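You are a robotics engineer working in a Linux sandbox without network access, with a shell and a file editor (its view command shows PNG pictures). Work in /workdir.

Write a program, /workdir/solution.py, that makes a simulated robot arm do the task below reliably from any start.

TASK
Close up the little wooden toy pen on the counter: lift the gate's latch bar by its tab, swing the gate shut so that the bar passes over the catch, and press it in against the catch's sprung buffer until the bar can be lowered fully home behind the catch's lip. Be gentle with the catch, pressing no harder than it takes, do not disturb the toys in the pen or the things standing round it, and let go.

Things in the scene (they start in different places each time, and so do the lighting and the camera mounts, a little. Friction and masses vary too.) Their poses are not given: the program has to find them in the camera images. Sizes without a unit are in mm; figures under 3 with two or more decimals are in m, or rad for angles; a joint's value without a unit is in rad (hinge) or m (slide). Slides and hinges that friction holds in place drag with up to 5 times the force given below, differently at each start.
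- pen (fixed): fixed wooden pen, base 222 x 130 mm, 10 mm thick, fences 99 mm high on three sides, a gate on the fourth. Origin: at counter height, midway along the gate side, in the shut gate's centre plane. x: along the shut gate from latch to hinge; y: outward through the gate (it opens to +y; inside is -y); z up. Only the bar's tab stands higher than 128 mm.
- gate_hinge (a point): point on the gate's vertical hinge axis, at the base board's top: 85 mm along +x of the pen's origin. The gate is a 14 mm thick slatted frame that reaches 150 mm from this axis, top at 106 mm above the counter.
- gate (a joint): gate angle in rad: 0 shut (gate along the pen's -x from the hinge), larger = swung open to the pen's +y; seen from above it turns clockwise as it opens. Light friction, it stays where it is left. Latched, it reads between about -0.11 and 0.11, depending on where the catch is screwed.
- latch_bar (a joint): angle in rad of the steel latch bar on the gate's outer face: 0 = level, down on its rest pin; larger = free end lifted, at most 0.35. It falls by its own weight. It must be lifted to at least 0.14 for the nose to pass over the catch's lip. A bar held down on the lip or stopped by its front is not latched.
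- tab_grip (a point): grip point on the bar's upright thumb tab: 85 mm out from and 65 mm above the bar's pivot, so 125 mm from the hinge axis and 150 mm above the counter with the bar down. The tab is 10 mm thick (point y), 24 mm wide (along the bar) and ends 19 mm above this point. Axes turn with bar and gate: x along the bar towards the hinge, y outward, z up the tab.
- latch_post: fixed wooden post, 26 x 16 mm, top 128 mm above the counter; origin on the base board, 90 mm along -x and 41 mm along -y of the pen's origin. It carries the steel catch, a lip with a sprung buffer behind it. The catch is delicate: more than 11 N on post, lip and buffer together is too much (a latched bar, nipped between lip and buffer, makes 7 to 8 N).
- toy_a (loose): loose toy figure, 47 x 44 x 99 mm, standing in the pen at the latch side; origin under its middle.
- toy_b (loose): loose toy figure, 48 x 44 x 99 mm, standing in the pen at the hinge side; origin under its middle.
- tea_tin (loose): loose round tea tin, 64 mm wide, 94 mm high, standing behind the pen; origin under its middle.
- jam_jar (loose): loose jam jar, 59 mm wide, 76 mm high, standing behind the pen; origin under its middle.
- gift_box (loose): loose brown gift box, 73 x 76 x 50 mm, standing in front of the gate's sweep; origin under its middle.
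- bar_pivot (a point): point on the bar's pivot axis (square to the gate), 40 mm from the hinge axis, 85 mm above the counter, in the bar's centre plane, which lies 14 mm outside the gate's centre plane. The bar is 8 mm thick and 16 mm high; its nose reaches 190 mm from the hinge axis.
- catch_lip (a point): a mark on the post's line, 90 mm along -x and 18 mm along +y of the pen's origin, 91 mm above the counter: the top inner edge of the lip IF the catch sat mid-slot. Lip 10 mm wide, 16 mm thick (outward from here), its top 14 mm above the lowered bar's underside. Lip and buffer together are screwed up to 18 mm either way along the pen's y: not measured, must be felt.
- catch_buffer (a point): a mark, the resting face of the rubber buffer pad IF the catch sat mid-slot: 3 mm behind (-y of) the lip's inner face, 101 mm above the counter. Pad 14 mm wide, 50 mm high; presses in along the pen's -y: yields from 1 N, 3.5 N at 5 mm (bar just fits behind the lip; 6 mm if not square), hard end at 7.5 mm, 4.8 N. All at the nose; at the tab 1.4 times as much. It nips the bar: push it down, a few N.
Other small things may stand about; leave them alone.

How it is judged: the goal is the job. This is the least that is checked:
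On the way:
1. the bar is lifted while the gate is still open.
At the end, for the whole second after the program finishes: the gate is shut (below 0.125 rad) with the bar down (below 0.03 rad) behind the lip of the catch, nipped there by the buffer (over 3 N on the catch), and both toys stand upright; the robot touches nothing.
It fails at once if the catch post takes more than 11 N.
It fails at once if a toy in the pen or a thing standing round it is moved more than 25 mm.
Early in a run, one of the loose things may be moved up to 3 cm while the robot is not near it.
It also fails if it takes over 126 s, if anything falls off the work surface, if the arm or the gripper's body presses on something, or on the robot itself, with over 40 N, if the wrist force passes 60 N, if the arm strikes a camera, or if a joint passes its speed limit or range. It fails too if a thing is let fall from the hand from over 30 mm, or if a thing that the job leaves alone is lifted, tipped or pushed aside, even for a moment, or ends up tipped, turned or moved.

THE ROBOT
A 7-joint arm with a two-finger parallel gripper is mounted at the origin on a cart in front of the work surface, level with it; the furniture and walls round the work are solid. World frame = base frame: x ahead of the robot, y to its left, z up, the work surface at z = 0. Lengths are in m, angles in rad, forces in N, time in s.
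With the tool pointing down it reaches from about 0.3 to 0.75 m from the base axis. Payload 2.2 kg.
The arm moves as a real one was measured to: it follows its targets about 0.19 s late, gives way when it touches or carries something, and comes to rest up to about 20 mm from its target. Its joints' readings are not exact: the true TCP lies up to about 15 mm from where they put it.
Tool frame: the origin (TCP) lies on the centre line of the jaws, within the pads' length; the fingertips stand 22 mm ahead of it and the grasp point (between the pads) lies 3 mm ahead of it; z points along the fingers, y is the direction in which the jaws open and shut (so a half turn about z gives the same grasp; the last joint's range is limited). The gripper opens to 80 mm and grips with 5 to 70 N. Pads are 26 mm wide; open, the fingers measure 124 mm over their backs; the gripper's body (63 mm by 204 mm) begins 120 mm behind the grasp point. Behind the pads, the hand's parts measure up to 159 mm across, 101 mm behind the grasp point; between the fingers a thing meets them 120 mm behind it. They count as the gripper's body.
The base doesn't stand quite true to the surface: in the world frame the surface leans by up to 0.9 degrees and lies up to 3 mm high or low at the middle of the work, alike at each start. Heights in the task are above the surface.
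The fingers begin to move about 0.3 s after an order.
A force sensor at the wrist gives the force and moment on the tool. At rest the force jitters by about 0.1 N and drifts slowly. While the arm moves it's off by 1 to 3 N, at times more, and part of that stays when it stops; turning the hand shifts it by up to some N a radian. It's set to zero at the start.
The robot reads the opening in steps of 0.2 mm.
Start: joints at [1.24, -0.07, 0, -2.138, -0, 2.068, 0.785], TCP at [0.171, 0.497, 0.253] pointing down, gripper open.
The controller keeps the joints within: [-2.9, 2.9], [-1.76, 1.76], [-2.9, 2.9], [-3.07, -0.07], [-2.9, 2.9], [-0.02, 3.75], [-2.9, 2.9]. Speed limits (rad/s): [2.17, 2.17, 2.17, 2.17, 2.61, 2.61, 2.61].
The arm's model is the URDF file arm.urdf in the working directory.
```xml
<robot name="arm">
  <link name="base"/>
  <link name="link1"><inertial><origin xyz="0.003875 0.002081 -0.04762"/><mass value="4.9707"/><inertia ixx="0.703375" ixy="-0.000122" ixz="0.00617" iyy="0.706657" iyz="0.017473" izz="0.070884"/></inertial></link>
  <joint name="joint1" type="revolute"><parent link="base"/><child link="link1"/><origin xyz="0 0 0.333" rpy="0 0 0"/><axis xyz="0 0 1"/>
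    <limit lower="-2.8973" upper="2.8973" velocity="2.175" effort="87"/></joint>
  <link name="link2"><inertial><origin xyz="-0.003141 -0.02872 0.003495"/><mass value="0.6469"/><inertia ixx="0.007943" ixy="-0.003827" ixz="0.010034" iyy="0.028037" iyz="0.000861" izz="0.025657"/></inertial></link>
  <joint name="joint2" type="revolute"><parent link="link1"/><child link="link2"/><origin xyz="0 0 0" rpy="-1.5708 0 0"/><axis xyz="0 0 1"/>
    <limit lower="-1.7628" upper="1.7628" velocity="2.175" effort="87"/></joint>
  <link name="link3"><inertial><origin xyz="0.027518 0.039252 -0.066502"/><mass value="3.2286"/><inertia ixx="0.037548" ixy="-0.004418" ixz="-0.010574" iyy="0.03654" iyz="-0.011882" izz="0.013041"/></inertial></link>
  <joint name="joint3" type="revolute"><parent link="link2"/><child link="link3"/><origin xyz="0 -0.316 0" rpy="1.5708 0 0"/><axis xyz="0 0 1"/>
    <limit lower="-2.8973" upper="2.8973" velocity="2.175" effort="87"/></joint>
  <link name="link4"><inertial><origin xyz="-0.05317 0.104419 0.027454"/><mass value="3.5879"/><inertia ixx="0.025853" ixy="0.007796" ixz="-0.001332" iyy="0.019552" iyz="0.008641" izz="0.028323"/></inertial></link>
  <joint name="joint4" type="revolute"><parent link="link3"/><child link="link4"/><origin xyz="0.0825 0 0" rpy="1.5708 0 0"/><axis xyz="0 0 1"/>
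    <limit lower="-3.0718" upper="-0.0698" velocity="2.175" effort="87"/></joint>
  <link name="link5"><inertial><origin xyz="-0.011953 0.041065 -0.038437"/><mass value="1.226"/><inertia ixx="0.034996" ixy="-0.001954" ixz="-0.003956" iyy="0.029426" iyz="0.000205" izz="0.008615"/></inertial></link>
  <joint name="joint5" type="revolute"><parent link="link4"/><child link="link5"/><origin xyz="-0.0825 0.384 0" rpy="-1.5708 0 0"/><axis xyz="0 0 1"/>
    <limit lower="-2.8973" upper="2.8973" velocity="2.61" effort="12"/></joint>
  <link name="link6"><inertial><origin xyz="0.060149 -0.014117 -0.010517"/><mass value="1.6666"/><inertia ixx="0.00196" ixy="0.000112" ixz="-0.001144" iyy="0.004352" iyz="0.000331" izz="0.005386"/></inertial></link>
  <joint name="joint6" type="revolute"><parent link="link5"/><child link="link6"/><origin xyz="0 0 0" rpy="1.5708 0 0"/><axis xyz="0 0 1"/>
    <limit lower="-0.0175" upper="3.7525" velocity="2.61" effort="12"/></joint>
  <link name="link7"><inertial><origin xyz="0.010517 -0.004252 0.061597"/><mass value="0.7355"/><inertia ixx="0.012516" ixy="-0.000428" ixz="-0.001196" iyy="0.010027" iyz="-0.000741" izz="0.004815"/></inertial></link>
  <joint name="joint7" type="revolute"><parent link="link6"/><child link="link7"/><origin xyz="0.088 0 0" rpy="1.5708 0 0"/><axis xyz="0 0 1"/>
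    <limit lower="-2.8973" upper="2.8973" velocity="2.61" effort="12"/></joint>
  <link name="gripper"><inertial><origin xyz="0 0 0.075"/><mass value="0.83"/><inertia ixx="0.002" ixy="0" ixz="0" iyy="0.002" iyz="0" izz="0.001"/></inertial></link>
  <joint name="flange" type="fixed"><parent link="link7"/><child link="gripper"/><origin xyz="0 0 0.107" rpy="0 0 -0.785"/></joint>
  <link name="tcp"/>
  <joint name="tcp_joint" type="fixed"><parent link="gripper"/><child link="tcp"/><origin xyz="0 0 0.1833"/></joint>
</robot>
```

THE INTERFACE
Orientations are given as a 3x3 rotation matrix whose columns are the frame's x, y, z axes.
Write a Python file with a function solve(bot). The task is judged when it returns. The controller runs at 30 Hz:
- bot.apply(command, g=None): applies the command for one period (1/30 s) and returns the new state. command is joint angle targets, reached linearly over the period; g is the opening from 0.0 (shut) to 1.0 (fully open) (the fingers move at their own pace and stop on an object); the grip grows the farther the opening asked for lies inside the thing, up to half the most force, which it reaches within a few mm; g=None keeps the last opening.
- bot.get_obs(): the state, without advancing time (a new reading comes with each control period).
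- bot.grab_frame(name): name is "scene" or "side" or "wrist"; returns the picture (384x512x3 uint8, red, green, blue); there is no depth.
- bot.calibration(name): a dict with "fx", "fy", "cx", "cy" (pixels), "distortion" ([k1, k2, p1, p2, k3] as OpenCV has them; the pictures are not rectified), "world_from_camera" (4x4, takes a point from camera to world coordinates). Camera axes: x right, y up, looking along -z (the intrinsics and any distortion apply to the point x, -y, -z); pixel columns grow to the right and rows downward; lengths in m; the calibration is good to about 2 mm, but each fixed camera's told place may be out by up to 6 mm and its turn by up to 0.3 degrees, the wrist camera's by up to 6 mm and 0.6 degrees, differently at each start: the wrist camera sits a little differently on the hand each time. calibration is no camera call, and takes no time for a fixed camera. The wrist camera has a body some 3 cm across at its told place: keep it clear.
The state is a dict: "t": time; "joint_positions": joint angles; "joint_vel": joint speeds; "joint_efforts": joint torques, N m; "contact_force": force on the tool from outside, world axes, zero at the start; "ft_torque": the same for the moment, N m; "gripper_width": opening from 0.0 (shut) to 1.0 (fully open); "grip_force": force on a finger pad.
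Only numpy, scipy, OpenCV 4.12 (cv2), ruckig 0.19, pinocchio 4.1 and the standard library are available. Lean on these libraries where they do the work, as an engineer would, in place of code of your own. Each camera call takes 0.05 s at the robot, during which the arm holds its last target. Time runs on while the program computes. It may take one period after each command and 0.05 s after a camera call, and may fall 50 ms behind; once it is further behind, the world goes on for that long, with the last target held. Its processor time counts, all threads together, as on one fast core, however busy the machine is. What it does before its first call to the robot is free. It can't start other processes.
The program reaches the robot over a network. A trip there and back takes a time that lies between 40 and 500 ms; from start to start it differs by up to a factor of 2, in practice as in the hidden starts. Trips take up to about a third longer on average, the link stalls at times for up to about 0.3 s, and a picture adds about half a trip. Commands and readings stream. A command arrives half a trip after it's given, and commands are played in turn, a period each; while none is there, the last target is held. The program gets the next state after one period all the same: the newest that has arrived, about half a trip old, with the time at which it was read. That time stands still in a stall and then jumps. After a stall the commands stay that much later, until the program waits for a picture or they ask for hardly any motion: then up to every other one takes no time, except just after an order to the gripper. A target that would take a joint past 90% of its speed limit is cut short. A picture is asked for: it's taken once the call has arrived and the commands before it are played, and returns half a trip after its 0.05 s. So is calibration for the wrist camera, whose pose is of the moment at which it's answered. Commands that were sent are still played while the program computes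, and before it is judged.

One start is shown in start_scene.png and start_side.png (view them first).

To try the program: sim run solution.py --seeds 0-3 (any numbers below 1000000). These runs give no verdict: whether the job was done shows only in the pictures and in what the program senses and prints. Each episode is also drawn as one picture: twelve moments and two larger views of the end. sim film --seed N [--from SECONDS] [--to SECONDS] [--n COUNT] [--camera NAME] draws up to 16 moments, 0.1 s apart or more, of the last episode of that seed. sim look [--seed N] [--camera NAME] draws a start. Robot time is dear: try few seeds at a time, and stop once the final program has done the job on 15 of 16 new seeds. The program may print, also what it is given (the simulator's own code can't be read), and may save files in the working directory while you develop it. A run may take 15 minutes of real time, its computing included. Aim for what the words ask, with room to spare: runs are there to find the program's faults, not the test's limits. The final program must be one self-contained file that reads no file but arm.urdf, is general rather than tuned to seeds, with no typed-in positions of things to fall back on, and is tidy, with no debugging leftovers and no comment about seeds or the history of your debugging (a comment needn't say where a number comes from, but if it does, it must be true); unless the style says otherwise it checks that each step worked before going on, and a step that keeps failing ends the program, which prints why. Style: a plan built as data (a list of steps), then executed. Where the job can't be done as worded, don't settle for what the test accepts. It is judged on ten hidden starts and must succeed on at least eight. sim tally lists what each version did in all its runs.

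View /workdir/start_scene.png

View /workdir/start_side.png

```bash
cd /workdir; ls -la; sim --help; sim run --help; sim look --help; sim film --help; nproc; python -V
```

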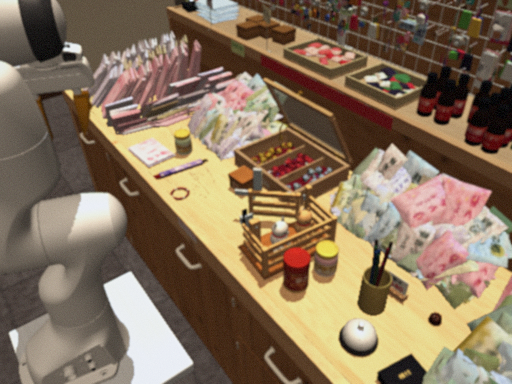

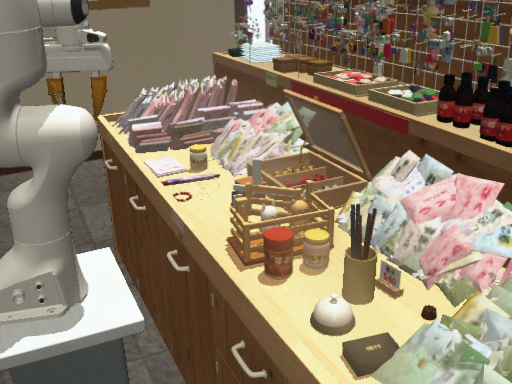

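```text
total 732
drwxr-xr-x  3 agent agent   4096 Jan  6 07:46 .
drwxr-xr-x 23 root  root    4096 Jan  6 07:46 ..
-rw-r--r--  1 agent agent   3568 Jan  1  1970 arm.urdf
drwxr-xr-x  2 agent agent   4096 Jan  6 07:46 pics
-rw-r--r--  1 agent agent 368922 Jan  1  1970 start_scene.png
-rw-r--r--  1 agent agent 357167 Jan  1  1970 start_side.png
usage: sim [-h] {run,look,film,tally} ...

positional arguments:
  {run,look,film,tally}

options:
  -h, --help            show this help message and exit
usage: sim run [-h] [--seeds SEEDS] [--film] program

positional arguments:
  program

options:
  -h, --help     show this help message and exit
  --seeds SEEDS
  --film
usage: sim look [-h] [--seed SEED] [--camera CAMERA]

options:
  -h, --help       show this help message and exit
  --seed SEED
  --camera CAMERA
usage: sim film [-h] [--seed SEED] [--from START] [--to STOP] [--n N]
                [--camera CAMERA]

options:
  -h, --help       show this help message and exit
  --seed SEED
  --from START
  --to STOP
  --n N
  --camera CAMERA
4
Python 3.13.15
```

```bash
cd /workdir; for s in 0 1 2; do sim look --seed $s; done; sim look --seed 0 --camera wrist; ls pics; python -c "import matplotlib" ; python -c "import cv2,pinocchio,ruckig,scipy;print(scipy.__version__)"
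```

```text
picture: /workdir/pics/look_1.png
picture: /workdir/pics/look_2.png
picture: /workdir/pics/look_3.png
picture: /workdir/pics/look_4.png
look_1.png
look_2.png
look_3.png
look_4.png
1.16.1
Traceback (most recent call last):
  File "<string>", line 1, in <module>
    import matplotlib
ModuleNotFoundError: No module named 'matplotlib'
```

View /workdir/pics/look_1.png

View /workdir/pics/look_2.png

View /workdir/pics/look_3.png

View /workdir/pics/look_4.png

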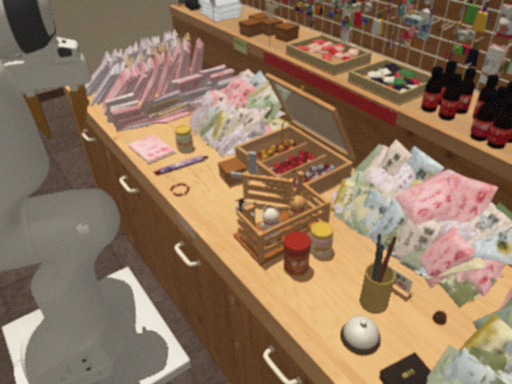

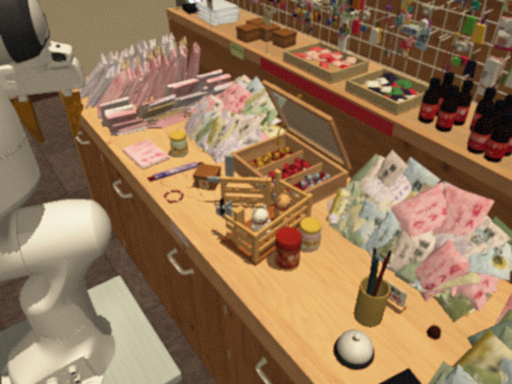

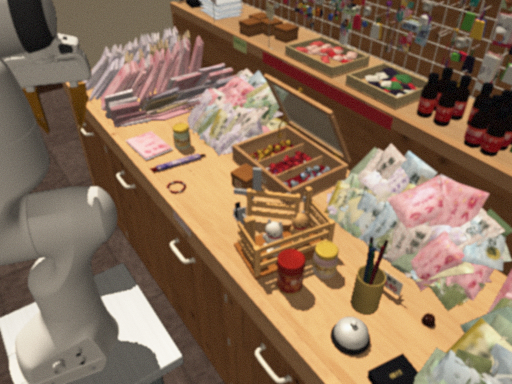

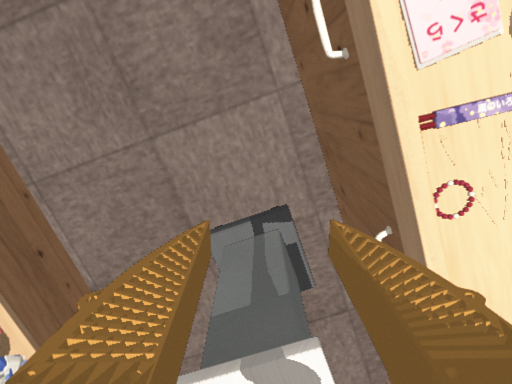

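```bash
cd /workdir; mkdir -p dev; cat > dev/p0.py <<'E'
import numpy as np, pickle, time
def solve(bot):
    o=bot.get_obs(); print(o)
    d={'obs':o}
    for n in ['scene','side','wrist']:
        c=bot.calibration(n); print(n,c, bot.get_obs()['t']); d[n]=(c,bot.grab_frame(n)); print(bot.get_obs()['t'])
    pickle.dump(d,open('/workdir/dev/p0.pkl','wb'))
E
sim run dev/p0.py --seeds 0; ls dev pics
```

```text
seed 0: ran (3.34 s)
  peaks (forces smoothed over 0.04 s; joint_speed as a share of its limit): {'wrist_N': 0.03, 'joint_speed': 0.0}
  printed:
    {'t': 0.0, 'joint_positions': array([ 1.23997790e+00, -6.61370240e-02,  4.28104247e-05, -2.13808299e+00,
            8.85553394e-09,  2.06797883e+00,  7.85042105e-01]), 'joint_vel': array([-0.00077846, -0.00032921, -0.0007034 , -0.00019102,  0.0002706 ,
            0.00072848,  0.00017733]), 'joint_efforts': array([-2.13770231e-01, -2.84426496e+01, -2.83629779e-01,  2.30085146e+01,
            5.56652625e-01,  2.47729682e+00,  2.84274219e-02]), 'contact_force': array([0., 0., 0.]), 'ft_torque': array([-0.00362188, -0.00234277, -0.00544788]), 'grip_force': 0.0, 'gripper_width': 0.99927950310559}
    scene {'fx': 438.62640407066124, 'fy': 438.62640407066124, 'cx': 257.9571709452964, 'cy': 190.17684231475087, 'distortion': array([-0.03262803,  0.        ,  0.        ,  0.        ,  0.        ]), 'world_from_camera': array([[ 0.80573541,  0.38429359, -0.45067603, -0.00831853],
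           [-0.59138659,  0.48033365, -0.64772022, -0.64896177],
           [-0.03243987,  0.78841488,  0.61428791,  0.8191545 ],
           [ 0.        ,  0.        ,  0.        ,  1.        ]])} 0.0
    0.375
    side {'fx': 527.4196320529604, 'fy': 527.4196320529604, 'cx': 252.9666555114411, 'cy': 181.67967970757397, 'distortion': array([-0.11388993,  0.        ,  0.        ,  0.        ,  0.        ]), 'world_from_camera': array([[ 0.89735324,  0.18249244, -0.40181298, -0.00824704],
           [-0.4403762 ,  0.31099345, -0.8422303 , -1.00731327],
           [-0.02873946,  0.93272696,  0.35943631,  0.58687376],
           [ 0.        ,  0.        ,  0.        ,  1.        ]])} 0.375
    0.9583
    wrist {'fx': 295.18407369392446, 'fy': 295.18407369392446, 'cx': 254.28896874377344, 'cy': 189.5452732891906, 'distortion': array([-0.00383352,  0.        ,  0.        ,  0.        ,  0.        ]), 'world_from_camera': array([[ 9.45615348e-01,  3.12178638e-01,  9.14117658e-02,
             1.89293312e-01],
           [-3.25286969e-01,  9.07528314e-01,  2.65670373e-01,
             5.78656830e-01],
           [-2.21502948e-05, -2.80957039e-01,  9.59720346e-01,
             4.14097028e-01],
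           [ 0.00000000e+00,  0.00000000e+00,  0.00000000e+00,
             1.00000000e+00]])} 1.3
    1.8417
1 run
dev:
p0.pkl
p0.py

pics:
look_1.png
look_2.png
look_3.png
look_4.png
```

```bash
cd /workdir; cat > dev/a0.py <<'E'
import numpy as np, pickle, cv2, pinocchio as pin
np.set_printoptions(precision=4,suppress=True)
d=pickle.load(open('dev/p0.pkl','rb'))
def back(c,uv,z):
    K=np.array([[c['fx'],0,c['cx']],[0,c['fy'],c['cy']],[0,0,1]])
    x,y=cv2.undistortPoints(np.array([[uv]],float),K,c['distortion'])[0,0]
    T=c['world_from_camera']; r=T[:3,:3]@[x,-y,-1]; return T[:3,3]+r*(z-T[2,3])/r[2]
c=d['scene'][0]
for uv,z in [((265,266),0),((331,225),0),((236,240),0),((251,160),.15),((235,165),.05),((270,78),.2)]: print(uv,back(c,uv,z))
m=pin.buildModelFromUrdf('arm.urdf');D=m.createData();pin.framesForwardKinematics(m,D,d['obs']['joint_positions'])
T=D.oMf[m.getFrameId('tcp')].homogeneous;print(T);print(np.linalg.inv(T)@d['wrist'][0]['world_from_camera'])
a=cv2.resize(d['scene'][1][120:300,190:370],None,fx=4,fy=4,interpolation=cv2.INTER_CUBIC)
b=cv2.resize(d['side'][1][120:300,190:370],None,fx=4,fy=4,interpolation=cv2.INTER_CUBIC)
cv2.imwrite('dev/v.png',np.hstack([a,b])[...,::-1])
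E
python dev/a0.py
```

View /workdir/dev/v.png

```text
(265, 266) [ 0.4247 -0.0437  0.    ]
(331, 225) [ 0.6573 -0.0356  0.    ]
(236, 240) [0.4194 0.0774 0.    ]
(251, 160) [0.547  0.1764 0.15  ]
(235, 165) [0.5754 0.3085 0.05  ]
(270, 78) [0.848  0.4819 0.2   ]
[[ 0.3248  0.9458 -0.0013  0.1704]
 [ 0.9458 -0.3248 -0.0038  0.4963]
 [-0.004  -0.     -1.      0.251 ]
 [ 0.      0.      0.      1.    ]]
[[-0.0005  0.9608  0.2771  0.0834]
 [ 1.      0.0005  0.0002 -0.0089]
 [ 0.      0.2771 -0.9608 -0.1634]
 [ 0.      0.      0.      1.    ]]
```

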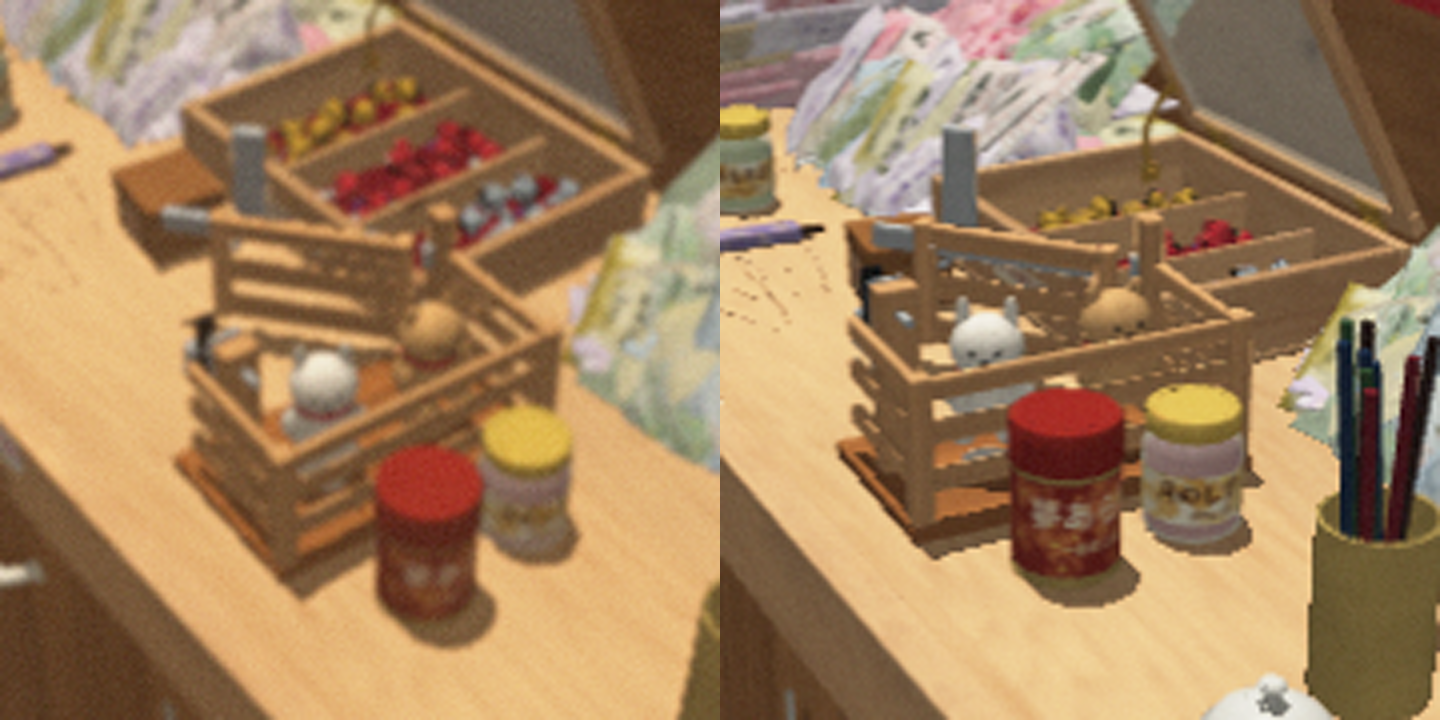

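```bash
cd /workdir; cat > dev/p1.py <<'E'
import numpy as np, pickle, time, pinocchio as pin
from scipy.spatial.transform import Rotation as Rot
m=pin.buildModelFromUrdf('arm.urdf');D=m.createData();F=m.getFrameId('tcp')
def fk(q):
    pin.framesForwardKinematics(m,D,q);return D.oMf[F].homogeneous.copy()
def ik(T,q):
    q=q.copy()
    for i in range(50):
        C=fk(q);e=np.r_[T[:3,3]-C[:3,3],pin.log3(T[:3,:3]@C[:3,:3].T)]
        J=pin.computeFrameJacobian(m,D,q,F,pin.LOCAL_WORLD_ALIGNED)
        J=np.vstack([J,np.eye(7)[2]]);e=np.r_[e,-q[2]]
        dq=np.linalg.solve(J.T@J+1e-6*np.eye(7),J.T@e);q+=dq*min(1,.3/np.abs(dq).max())
        if np.abs(dq).max()<1e-6:break
    return q
def pose(p,yaw,pitch=0,roll=0):
    T=np.eye(4);T[:3,:3]=Rot.from_euler('ZYX',[yaw,pitch,np.pi+roll]).as_matrix();T[:3,3]=p;return T
def solve(bot):
    log=[];views=[];st={'q':bot.get_obs()['joint_positions'].copy()}
    def ap(q,g=None):
        o=bot.apply(q,g);log.append((q.copy(),o));st['q']=q.copy()
    def go(T,dur,g=None):
        q0=st['q'];q1=ik(T,q0);n=int(dur*30)
        for i in range(1,n+1):
            s=i/n;ap(q0+(q1-q0)*(10*s**3-15*s**4+6*s**5),g)
        for i in range(25):ap(q1)
    def snap(n='wrist'):
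        im=bot.grab_frame(n);c=bot.calibration(n);views.append((n,im,c,bot.get_obs()))
    snap('scene');snap('side');snap()
    go(pose([.54,.1,.33],np.pi*.75),3);snap()
    go(pose([.54,.1,.26],np.pi),2);snap()
    go(pose([.52,.12,.26],np.pi/2),2.5);snap()
    go(pose([.52,.26,.25],np.pi/2,.4),2);snap()
    go(pose([.54,.17,.23],np.pi*.75),2);snap()
    go(pose([.48,.10,.22],np.pi),2);snap();snap('scene');snap('side')
    go(pose([.48,.10,.22],np.pi),.5,g=.125);snap()
    # slow sweep to see tracking and force noise
    for sgn in (-1,1):
        T=fk(st['q'])
        for i in range(150):
            T[1,3]+=sgn*.005/30;ap(ik(T,st['q']))
        for i in range(30):ap(st['q'])
    go(pose([.40,.12,.25],np.pi,.35),2,g=1);snap()
    import os;k=len([f for f in os.listdir('dev') if f.startswith('p1_')])
    pickle.dump((log,views),open(f'dev/p1_{k}.pkl','wb'))
E
sim run dev/p1.py --seeds 0; cat > dev/a1.py <<'E'
import numpy as np, pickle, cv2,sys
sys.path.insert(0,'dev');from p1 import fk
np.set_printoptions(precision=4,suppress=True,linewidth=160)
log,views=pickle.load(open(f'dev/p1_{sys.argv[1]}.pkl','rb'))
W=[v for v in views if v[0]=='wrist'][1:]
for n,im,c,o in W: print((np.linalg.inv(fk(o['joint_positions']))@c['world_from_camera'])[:3].ravel(),o['contact_force'])
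ims=[cv2.resize(v[1],None,fx=1.5,fy=1.5,interpolation=cv2.INTER_CUBIC) for v in W]
cv2.imwrite('dev/v.png',np.vstack([np.hstack(ims[0:2]),np.hstack(ims[2:4])])[...,::-1])
cv2.imwrite('dev/v2.png',np.vstack([np.hstack(ims[4:6]),np.hstack(ims[6:8])])[...,::-1])
for q,o in log[::10]: print('%.2f'%o['t'],fk(q)[:3,3]*1e3,(fk(o['joint_positions'])[:3,3]-fk(q)[:3,3])*1e3,o['contact_force'].round(2),(o['joint_positions']-q).round(3))
E
python dev/a1.py 0
```

View /workdir/dev/v.png

View /workdir/dev/v2.png

```text
seed 0: ran (46.77 s)
  peaks (forces smoothed over 0.04 s; joint_speed as a share of its limit): {'wrist_N': 0.73, 'joint_speed': 0.52}
seed 0 drawn, picture: /workdir/pics/film_2_0.png
1 run
[-0.0006  0.9608  0.2771  0.0834  1.      0.0005  0.0002 -0.0089  0.0001  0.2771 -0.9608 -0.1634] [-4.2494 -1.3883 -0.1351]
[-0.0005  0.9608  0.2771  0.0834  1.      0.0005  0.0002 -0.0089  0.      0.2771 -0.9608 -0.1634] [-5.3255 -4.9609  0.4503]
[-0.0004  0.9608  0.2772  0.0834  1.      0.0004  0.0001 -0.0089 -0.      0.2772 -0.9608 -0.1635] [-1.7902  0.1064  0.0958]
[-0.0006  0.9608  0.2772  0.0834  1.      0.0006  0.0002 -0.0089  0.      0.2772 -0.9608 -0.1635] [-1.7545 -0.5898 -1.663 ]
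[-0.0005  0.9608  0.2772  0.0834  1.      0.0005  0.0001 -0.0089 -0.      0.2772 -0.9608 -0.1635] [-4.2737 -1.2907  0.2045]
[-0.0006  0.9608  0.2772  0.0834  1.      0.0006  0.0001 -0.0089 -0.      0.2772 -0.9608 -0.1635] [-5.1672 -4.7302  0.2333]
[-0.0005  0.9608  0.2771  0.0834  1.      0.0004  0.0002 -0.0089  0.0001  0.2771 -0.9608 -0.1634] [-5.1772 -4.7269  0.235 ]
[-0.0005  0.9608  0.2772  0.0834  1.      0.0005  0.0002 -0.0089  0.      0.2772 -0.9608 -0.1635] [-4.8313 -4.9924 -1.2289]
1.87 [170.4137 496.2545 250.984 ] [-0.0127  0.0179 -0.0019] [ 0.08 -0.02  0.03] [ 0.  0. -0. -0.  0.  0. -0.]
2.24 [178.4585 493.9424 252.1481] [-8.029   2.325  -1.1796] [ 0.02 -0.02  0.02] [ 0.016 -0.    -0.    -0.004  0.     0.003  0.033]
2.56 [216.2562 481.1162 257.7004] [-45.8979  14.9506  -8.0337] [0.03 0.01 0.  ] [ 0.092  0.    -0.    -0.02  -0.     0.018  0.188]
2.88 [287.0529 447.573  268.6038] [-107.2451   45.0973  -19.1893] [-0.65 -0.14 -0.1 ] [ 0.223 -0.003 -0.003 -0.053  0.     0.046  0.456]
3.23 [374.4134 384.8808 283.5729] [-147.25     90.6194  -31.2507] [-1.39 -0.82  0.23] [ 0.332 -0.008 -0.006 -0.092  0.     0.085  0.681]
3.56 [453.013  297.4557 299.9247] [-145.7552  138.9778  -35.4756] [-0.55 -1.28 -0.86] [ 0.387 -0.013 -0.01  -0.111 -0.     0.111  0.794]
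3.87 [505.2251 206.3948 314.4937] [-115.7373  164.8639  -34.7896] [-0.87  0.89 -0.38] [ 0.387 -0.018 -0.013 -0.114 -0.     0.112  0.796]
4.22 [530.5258 137.5713 324.6453] [-61.7785 135.4856 -27.1668] [-2.5  -1.96  0.77] [ 0.289 -0.019 -0.015 -0.096  0.     0.092  0.596]
4.57 [538.9379 104.855  329.3136] [-25.7786  80.3657 -18.4287] [-2.7  -0.73 -0.66] [ 0.17  -0.017 -0.016 -0.07  -0.     0.068  0.35 ]
4.86 [540. 100. 330.] [ -8.9234  31.1837 -11.1328] [-3.35 -2.59 -0.03] [ 0.075 -0.015 -0.016 -0.049  0.     0.048  0.152]
5.24 [540. 100. 330.] [-1.9206  2.9467 -6.9542] [-4.1  -2.25  0.36] [ 0.022 -0.013 -0.016 -0.036  0.     0.036  0.034]
5.57 [540. 100. 330.] [-1.5805  1.9477 -6.8663] [-4.4  -1.46  0.07] [ 0.02  -0.012 -0.016 -0.035 -0.     0.035  0.025]
6.79 [540.0495 100.0092 329.3955] [-1.6076  1.9054 -6.2544] [-4.27 -1.42  0.01] [ 0.02  -0.013 -0.016 -0.034  0.     0.034  0.031]
7.14 [540.6235 100.1155 321.3986] [-2.1829  1.8067  1.7357] [-4.29 -1.39  0.12] [ 0.02  -0.017 -0.016 -0.018 -0.     0.014  0.12 ]
7.48 [541.3648 100.2527 303.4717] [-2.9523  1.6729 18.334 ] [-4.28 -1.41  0.08] [ 0.02  -0.024 -0.016  0.017  0.    -0.03   0.293]
7.80 [541.2561 100.2326 282.0365] [-3.0599  1.6526 32.0338] [-4.51 -1.52  0.48] [ 0.02  -0.02  -0.016  0.059 -0.    -0.084  0.415]
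8.12 [540.458  100.0848 265.9971] [-1.9031  1.8811 31.1027] [-5.47 -2.6   0.64] [ 0.02  -0.009 -0.016  0.073  0.    -0.1    0.397]
8.47 [540.0154 100.0029 260.1847] [-1.7583  1.8852 15.3311] [-5.96 -4.24  0.65] [ 0.02   0.    -0.016  0.045  0.    -0.063  0.228]
8.82 [540. 100. 260.] [-3.0225  1.6573  1.325 ] [-5.28 -4.33 -0.46] [ 0.02   0.007 -0.016  0.017  0.    -0.03   0.073]
9.15 [540. 100. 260.] [-3.5591  1.5626 -1.9365] [-5.27 -4.92  0.27] [ 0.02   0.008 -0.016  0.009  0.    -0.021  0.028]
10.49 [539.9995 100.0005 260.    ] [-3.4998  1.5551 -1.9457] [-5.35 -4.99  0.35] [ 0.02   0.008 -0.016  0.009  0.    -0.021  0.025]
10.82 [539.5111 100.5194 260.0081] [-2.9905  1.0459 -1.9217] [-5.32 -4.97  0.38] [ 0.019  0.009 -0.016  0.01  -0.    -0.021 -0.016]
11.15 [537.3025 102.8461 260.0393] [-0.7849 -1.2944 -1.9601] [-5.33 -4.91  0.27] [ 0.014  0.014 -0.016  0.016 -0.    -0.022 -0.198]
11.48 [533.2894 106.9912 260.0745] [ 3.0525 -5.9996 -2.3292] [-5.27 -4.57 -0.43] [ 0.004  0.023 -0.016  0.027  0.    -0.024 -0.479]
11.82 [528.371  111.931  260.0804] [  7.243  -10.7054  -3.4611] [-5.81 -4.28  0.61] [-0.007  0.035 -0.015  0.038 -0.    -0.025 -0.664]
12.16 [523.8803 116.3113 260.0512] [  9.896  -11.0745  -5.3054] [-4.48 -2.14 -0.46] [-0.016  0.045 -0.008  0.045  0.    -0.024 -0.665]
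12.48 [520.9844 119.0725 260.0152] [ 9.9091 -8.5756 -6.4988] [-4.18 -0.01  0.58] [-0.013  0.048 -0.007  0.046  0.    -0.023 -0.512]
12.82 [520.0286 119.9731 260.0005] [ 6.8411 -5.2816 -5.9124] [-2.61 -0.26  0.07] [-0.006  0.04  -0.006  0.037  0.    -0.02  -0.254]
13.14 [520. 120. 260.] [ 4.6512 -3.467  -5.8113] [-1.64 -0.49  0.26] [-0.002  0.034 -0.006  0.03  -0.    -0.018 -0.08 ]
13.47 [520. 120. 260.] [ 4.0208 -3.2053 -5.8588] [-1.97  0.19  0.19] [-0.001  0.032 -0.006  0.027  0.    -0.018 -0.029]
14.72 [520.0006 120.0064 259.9993] [ 4.0271 -3.2102 -5.8733] [-1.74  0.02  0.17] [-0.001  0.032 -0.006  0.027  0.    -0.017 -0.025]
15.09 [520.5475 126.5353 259.313 ] [ 3.4472 -9.7242 -5.2221] [-1.79  0.09  0.16] [-0.019  0.016 -0.006  0.008  0.015 -0.003 -0.047]
15.39 [522.2481 153.1638 256.5896] [  1.6646 -35.881   -2.4468] [-1.59 -0.48  0.16] [-0.092 -0.048 -0.006 -0.071  0.077  0.059 -0.137]
15.73 [523.2202 194.2813 252.977 ] [ -2.8    -62.4151   1.0934] [-0.55  0.06  0.56] [-0.176 -0.148 -0.006 -0.194  0.167  0.155 -0.245]
16.09 [522.0903 233.705  250.6938] [ -5.0181 -71.2561   0.0287] [-0.88 -0.02 -0.01] [-0.2   -0.198 -0.005 -0.259  0.186  0.204 -0.272]
16.39 [520.3757 256.2071 250.0561] [ -3.627  -54.3613  -3.6338] [-2.63 -1.29 -0.42] [-0.155 -0.162 -0.003 -0.217  0.149  0.173 -0.214]
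16.74 [520. 260. 250.] [ -4.1439 -18.0527  -7.306 ] [-1.69  0.63 -1.19] [-0.056 -0.072 -0.003 -0.11   0.067  0.093 -0.091]
17.08 [520. 260. 250.] [-3.8193  0.7298 -8.416 ] [-1.57 -0.19 -0.74] [-0.007 -0.021 -0.003 -0.047  0.026  0.048 -0.029]
17.43 [520. 260. 250.] [-2.4304  2.0512 -7.7271] [-1.7  -0.53 -1.63] [-0.004 -0.013 -0.003 -0.034  0.022  0.04  -0.023]
18.65 [520.1552 259.2938 249.6641] [-2.544   2.7172 -7.1487] [-1.69 -0.55 -1.74] [-0.002 -0.011 -0.003 -0.031  0.019  0.036 -0.013]
18.96 [522.1977 249.9446 245.5125] [-4.5738 12.0552 -2.9889] [-1.73 -0.62 -1.61] [ 0.034  0.013 -0.003  0.008 -0.018 -0.007  0.122]
19.32 [526.8873 228.6545 238.1293] [-9.0691 32.9916  4.3828] [-1.97 -0.42 -1.86] [ 0.112  0.069 -0.003  0.097 -0.102 -0.103  0.419]
19.66 [533.0584 201.5282 232.5557] [-6.982  46.2644  5.9687] [-2.5   0.51 -1.09] [ 0.165  0.135 -0.004  0.197 -0.171 -0.199  0.61 ]
19.96 [538.0844 179.0563 230.4164] [-2.5926 49.1131 -1.2007] [-2.88 -0.72 -0.05] [ 0.162  0.155 -0.006  0.217 -0.169 -0.204  0.606]
20.30 [539.9411 170.2849 230.01  ] [ 2.5128 27.6631 -4.582 ] [-3.53 -0.58  0.14] [ 0.091  0.105 -0.007  0.141 -0.097 -0.123  0.344]
20.65 [540. 170. 230.] [ 4.4461  5.9523 -6.2453] [-3.87 -2.09 -0.17] [ 0.027  0.052 -0.007  0.059 -0.032 -0.044  0.099]
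20.99 [540. 170. 230.] [ 3.119   0.7428 -6.5186] [-4.58 -1.49  0.17] [ 0.013  0.033 -0.007  0.031 -0.016 -0.021  0.033]
22.37 [539.9976 169.9966 229.9998] [ 2.8842  0.7687 -6.7424] [-4.34 -1.25  0.31] [ 0.013  0.032 -0.007  0.029 -0.016 -0.019  0.03 ]
22.73 [537.5572 166.5328 229.8318] [ 5.2862  4.2518 -6.6172] [-4.39 -1.4   0.18] [ 0.018  0.042 -0.007  0.042 -0.016 -0.022  0.071]
23.02 [527.1468 152.4799 228.8466] [15.5542 18.2362 -5.7057] [-4.57 -1.42  0.26] [ 0.037  0.081 -0.007  0.094 -0.016 -0.035  0.234]
23.38 [509.8112 131.3084 226.354 ] [29.1148 34.1285 -3.9966] [-4.47 -1.65  0.4 ] [ 0.059  0.13  -0.007  0.157 -0.016 -0.05   0.419]
23.66 [492.1395 112.0702 222.874 ] [37.8791 39.4793 -1.5471] [-5.63 -2.37 -0.4 ] [ 0.068  0.156 -0.007  0.19  -0.016 -0.06   0.51 ]
24.03 [481.7631 101.7004 220.4403] [28.2625 25.3027 -1.768 ] [-6.16 -3.03 -0.23] [ 0.049  0.12  -0.007  0.141 -0.016 -0.05   0.356]
24.39 [480. 100. 220.] [11.1929  8.5623 -4.5776] [-6.15 -4.3   0.18] [ 0.026  0.065 -0.007  0.067 -0.016 -0.032  0.142]
24.73 [480. 100. 220.] [ 4.5121  4.4665 -5.5329] [-6.18 -4.35  0.44] [ 0.02   0.043 -0.007  0.04  -0.016 -0.024  0.072]
25.05 [480. 100. 220.] [ 1.3647  1.4305 -6.5181] [-5.1  -4.89  0.12] [ 0.016  0.034 -0.007  0.026 -0.016 -0.021  0.035]
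27.48 [480. 100. 220.] [ 1.1414  1.3629 -6.4389] [-5.18 -4.75  0.25] [ 0.016  0.032 -0.007  0.025 -0.016 -0.02   0.033]
27.81 [480. 100. 220.] [ 1.1377  1.3851 -6.4414] [-5.07 -4.75  0.26] [ 0.016  0.033 -0.007  0.025 -0.016 -0.02   0.033]
28.15 [480. 100. 220.] [ 1.1347  1.4092 -6.4509] [-5.08 -4.82  0.07] [ 0.016  0.033 -0.007  0.025 -0.016 -0.02   0.033]
28.42 [480. 100. 220.] [ 1.1527  1.4054 -6.4288] [-5.26 -4.72  0.33] [ 0.016  0.033 -0.007  0.025 -0.016 -0.02   0.033]
29.75 [480.  99. 220.] [ 1.133   2.3653 -6.4785] [-5.08 -4.71  0.22] [ 0.018  0.033 -0.007  0.026 -0.016 -0.02   0.035]
30.07 [480.      97.3333 220.    ] [ 1.1552  4.0375 -6.4285] [-5.09 -4.76  0.25] [ 0.021  0.034 -0.007  0.027 -0.016 -0.02   0.038]
30.38 [480.      95.6667 220.    ] [ 1.1582  4.6166 -6.5647] [-4.96 -4.63  0.02] [ 0.022  0.035 -0.007  0.027 -0.016 -0.02   0.039]
30.72 [480.  94. 220.] [ 1.1774  5.0626 -6.517 ] [-5.27 -4.59  0.28] [ 0.023  0.035 -0.007  0.028 -0.016 -0.02   0.04 ]
31.07 [480.      92.3333 220.    ] [ 1.201   5.0451 -6.5097] [-5.27 -4.88  0.38] [ 0.023  0.035 -0.007  0.028 -0.016 -0.02   0.04 ]
31.40 [480.      90.6667 220.    ] [ 1.2004  5.0713 -6.5075] [-5.17 -4.81  0.37] [ 0.023  0.035 -0.007  0.028 -0.016 -0.02   0.04 ]
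31.75 [480.  89. 220.] [ 1.193   4.9624 -6.5128] [-5.26 -4.49  0.49] [ 0.023  0.035 -0.007  0.027 -0.016 -0.02   0.04 ]
32.08 [480.      87.3333 220.    ] [ 1.1958  5.0224 -6.4988] [-5.05 -4.56  0.48] [ 0.023  0.035 -0.007  0.027 -0.016 -0.02   0.04 ]
32.38 [480.      85.6667 220.    ] [ 1.2025  5.1426 -6.475 ] [-5.15 -4.67  0.42] [ 0.023  0.035 -0.007  0.027 -0.016 -0.02   0.04 ]
32.73 [480.  84. 220.] [ 1.1922  5.109  -6.4965] [-5.07 -4.73  0.65] [ 0.023  0.035 -0.007  0.027 -0.016 -0.02   0.04 ]
33.03 [480.      82.3333 220.    ] [ 1.1757  5.2395 -6.4939] [-5.46 -4.71  0.5 ] [ 0.024  0.035 -0.007  0.027 -0.016 -0.02   0.04 ]
33.42 [480.      80.6667 220.    ] [ 1.1757  4.9624 -6.4951] [-5.2  -4.71  0.48] [ 0.023  0.035 -0.007  0.027 -0.016 -0.02   0.04 ]
33.74 [480.  79. 220.] [ 1.1995  4.983  -6.4962] [-5.17 -4.72  0.09] [ 0.023  0.035 -0.007  0.027 -0.016 -0.02   0.04 ]
34.04 [480.      77.3333 220.    ] [ 1.1913  5.169  -6.4876] [-5.09 -4.85  0.64] [ 0.024  0.035 -0.007  0.027 -0.016 -0.02   0.04 ]
34.39 [480.      75.6667 220.    ] [ 1.1732  5.0788 -6.4761] [-5.28 -4.89  0.24] [ 0.023  0.035 -0.007  0.027 -0.016 -0.02   0.04 ]
34.74 [480.  75. 220.] [ 1.1763  4.0167 -6.4832] [-5.12 -4.58  0.76] [ 0.021  0.034 -0.007  0.026 -0.016 -0.02   0.038]
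35.07 [480.  75. 220.] [ 1.178   2.3628 -6.4897] [-5.06 -4.71  0.12] [ 0.018  0.033 -0.007  0.026 -0.016 -0.02   0.034]
35.39 [480.  75. 220.] [ 1.144   1.5223 -6.4712] [-5.22 -4.7   0.23] [ 0.016  0.033 -0.007  0.025 -0.016 -0.02   0.033]
35.73 [480.  76. 220.] [ 1.1658  0.5251 -6.4693] [-5.16 -4.76  0.35] [ 0.014  0.032 -0.007  0.025 -0.016 -0.02   0.031]
36.05 [480.      77.6667 220.    ] [ 1.1356 -1.1179 -6.4965] [-5.2  -4.79  0.26] [ 0.011  0.032 -0.007  0.024 -0.016 -0.02   0.027]
36.42 [480.      79.3333 220.    ] [ 1.2204 -2.7802 -6.4515] [-5.31 -4.63  0.25] [ 0.007  0.031 -0.007  0.023 -0.016 -0.02   0.024]
36.74 [480.  81. 220.] [ 1.2861 -4.4345 -6.4275] [-5.31 -4.66  0.24] [ 0.004  0.03  -0.007  0.022 -0.016 -0.019  0.021]
37.08 [480.      82.6667 220.    ] [ 1.35   -6.1323 -6.3975] [-5.29 -4.75  0.27] [ 0.001  0.029 -0.007  0.021 -0.016 -0.019  0.017]
37.41 [480.      84.3333 220.    ] [ 1.3654 -7.5771 -6.3985] [-5.07 -4.76  0.34] [-0.003  0.028 -0.007  0.02  -0.016 -0.019  0.014]
37.75 [480.  86. 220.] [ 1.2095 -7.8549 -6.3857] [-5.21 -5.05  0.45] [-0.004  0.028 -0.006  0.019 -0.016 -0.018  0.011]
38.08 [480.      87.6667 220.    ] [ 1.0061 -8.0497 -6.3947] [-5.3  -4.84  0.55] [-0.005  0.027 -0.006  0.018 -0.015 -0.018  0.007]
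38.41 [480.      89.3333 220.    ] [ 0.8451 -8.1861 -6.3601] [-5.01 -5.17  0.42] [-0.005  0.026 -0.006  0.017 -0.015 -0.018  0.004]
38.73 [480.  91. 220.] [ 0.6131 -8.3062 -6.361 ] [-5.05 -4.61  0.21] [-0.005  0.025 -0.006  0.016 -0.014 -0.018  0.   ]
39.08 [480.      92.6667 220.    ] [ 0.4144 -8.3781 -6.3333] [-5.19 -4.52  0.21] [-0.006  0.024 -0.006  0.015 -0.014 -0.017 -0.003]
39.38 [480.      94.3333 220.    ] [ 0.2263 -8.5818 -6.293 ] [-5.17 -4.66  0.36] [-0.006  0.023 -0.006  0.014 -0.013 -0.017 -0.006]
39.75 [480.  96. 220.] [-0.0378 -8.5443 -6.3039] [-5.19 -4.93  0.4 ] [-0.006  0.022 -0.006  0.013 -0.012 -0.017 -0.01 ]
40.05 [480.      97.6667 220.    ] [-0.2028 -8.7913 -6.2682] [-5.29 -4.53  0.26] [-0.007  0.021 -0.006  0.012 -0.012 -0.016 -0.013]
40.39 [480.      99.3333 220.    ] [-0.4391 -8.8709 -6.2512] [-5.42 -4.81  0.26] [-0.007  0.02  -0.006  0.011 -0.011 -0.016 -0.016]
40.75 [480. 100. 220.] [-0.6758 -7.8466 -6.2339] [-5.22 -4.87  0.46] [-0.005  0.02  -0.006  0.011 -0.011 -0.016 -0.018]
41.06 [480. 100. 220.] [-0.886  -6.4273 -6.2177] [-5.43 -4.91  0.32] [-0.002  0.02  -0.006  0.011 -0.01  -0.015 -0.018]
41.35 [480. 100. 220.] [-0.9586 -6.0716 -6.2305] [-5.17 -4.88  0.24] [-0.002  0.02  -0.006  0.011 -0.01  -0.015 -0.018]
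41.73 [479.355  100.1403 220.487 ] [-0.2918 -6.2177 -6.7119] [-5.26 -4.87  0.27] [-0.003  0.024 -0.006  0.015 -0.009 -0.018 -0.02 ]
42.08 [470.7103 102.025  226.5768] [  8.3665  -8.126  -12.7876] [-5.15 -4.71  0.26] [-0.018  0.083 -0.006  0.071  0.012 -0.052 -0.049]
42.42 [450.687  106.5058 237.775 ] [ 29.4578 -10.6343 -23.0082] [-4.98 -5.06  0.  ] [-0.049  0.212 -0.006  0.194  0.059 -0.12  -0.113]
42.73 [425.9234 112.5662 246.5138] [ 46.2864  -9.0858 -24.9619] [-4.6  -5.03  0.46] [-0.071  0.31  -0.006  0.287  0.111 -0.17  -0.163]
43.08 [407.0753 117.8287 249.613 ] [ 42.728   -7.8964 -14.9254] [-5.17 -4.31  0.01] [-0.061  0.283 -0.006  0.262  0.102 -0.154 -0.146]
43.38 [400.2179 119.9313 249.9944] [26.5239 -5.2632 -8.5044] [-4.78 -3.92 -1.08] [-0.038  0.187 -0.006  0.169  0.07  -0.101 -0.101]
43.73 [400. 120. 250.] [ 6.9273 -1.9671 -6.5357] [-5.32 -4.45 -1.19] [-0.011  0.072 -0.006  0.057  0.035 -0.038 -0.05 ]
44.02 [400. 120. 250.] [ 0.2455 -1.6895 -6.2218] [-5.05 -5.08 -1.05] [-0.005  0.032 -0.006  0.02   0.026 -0.02  -0.038]
```

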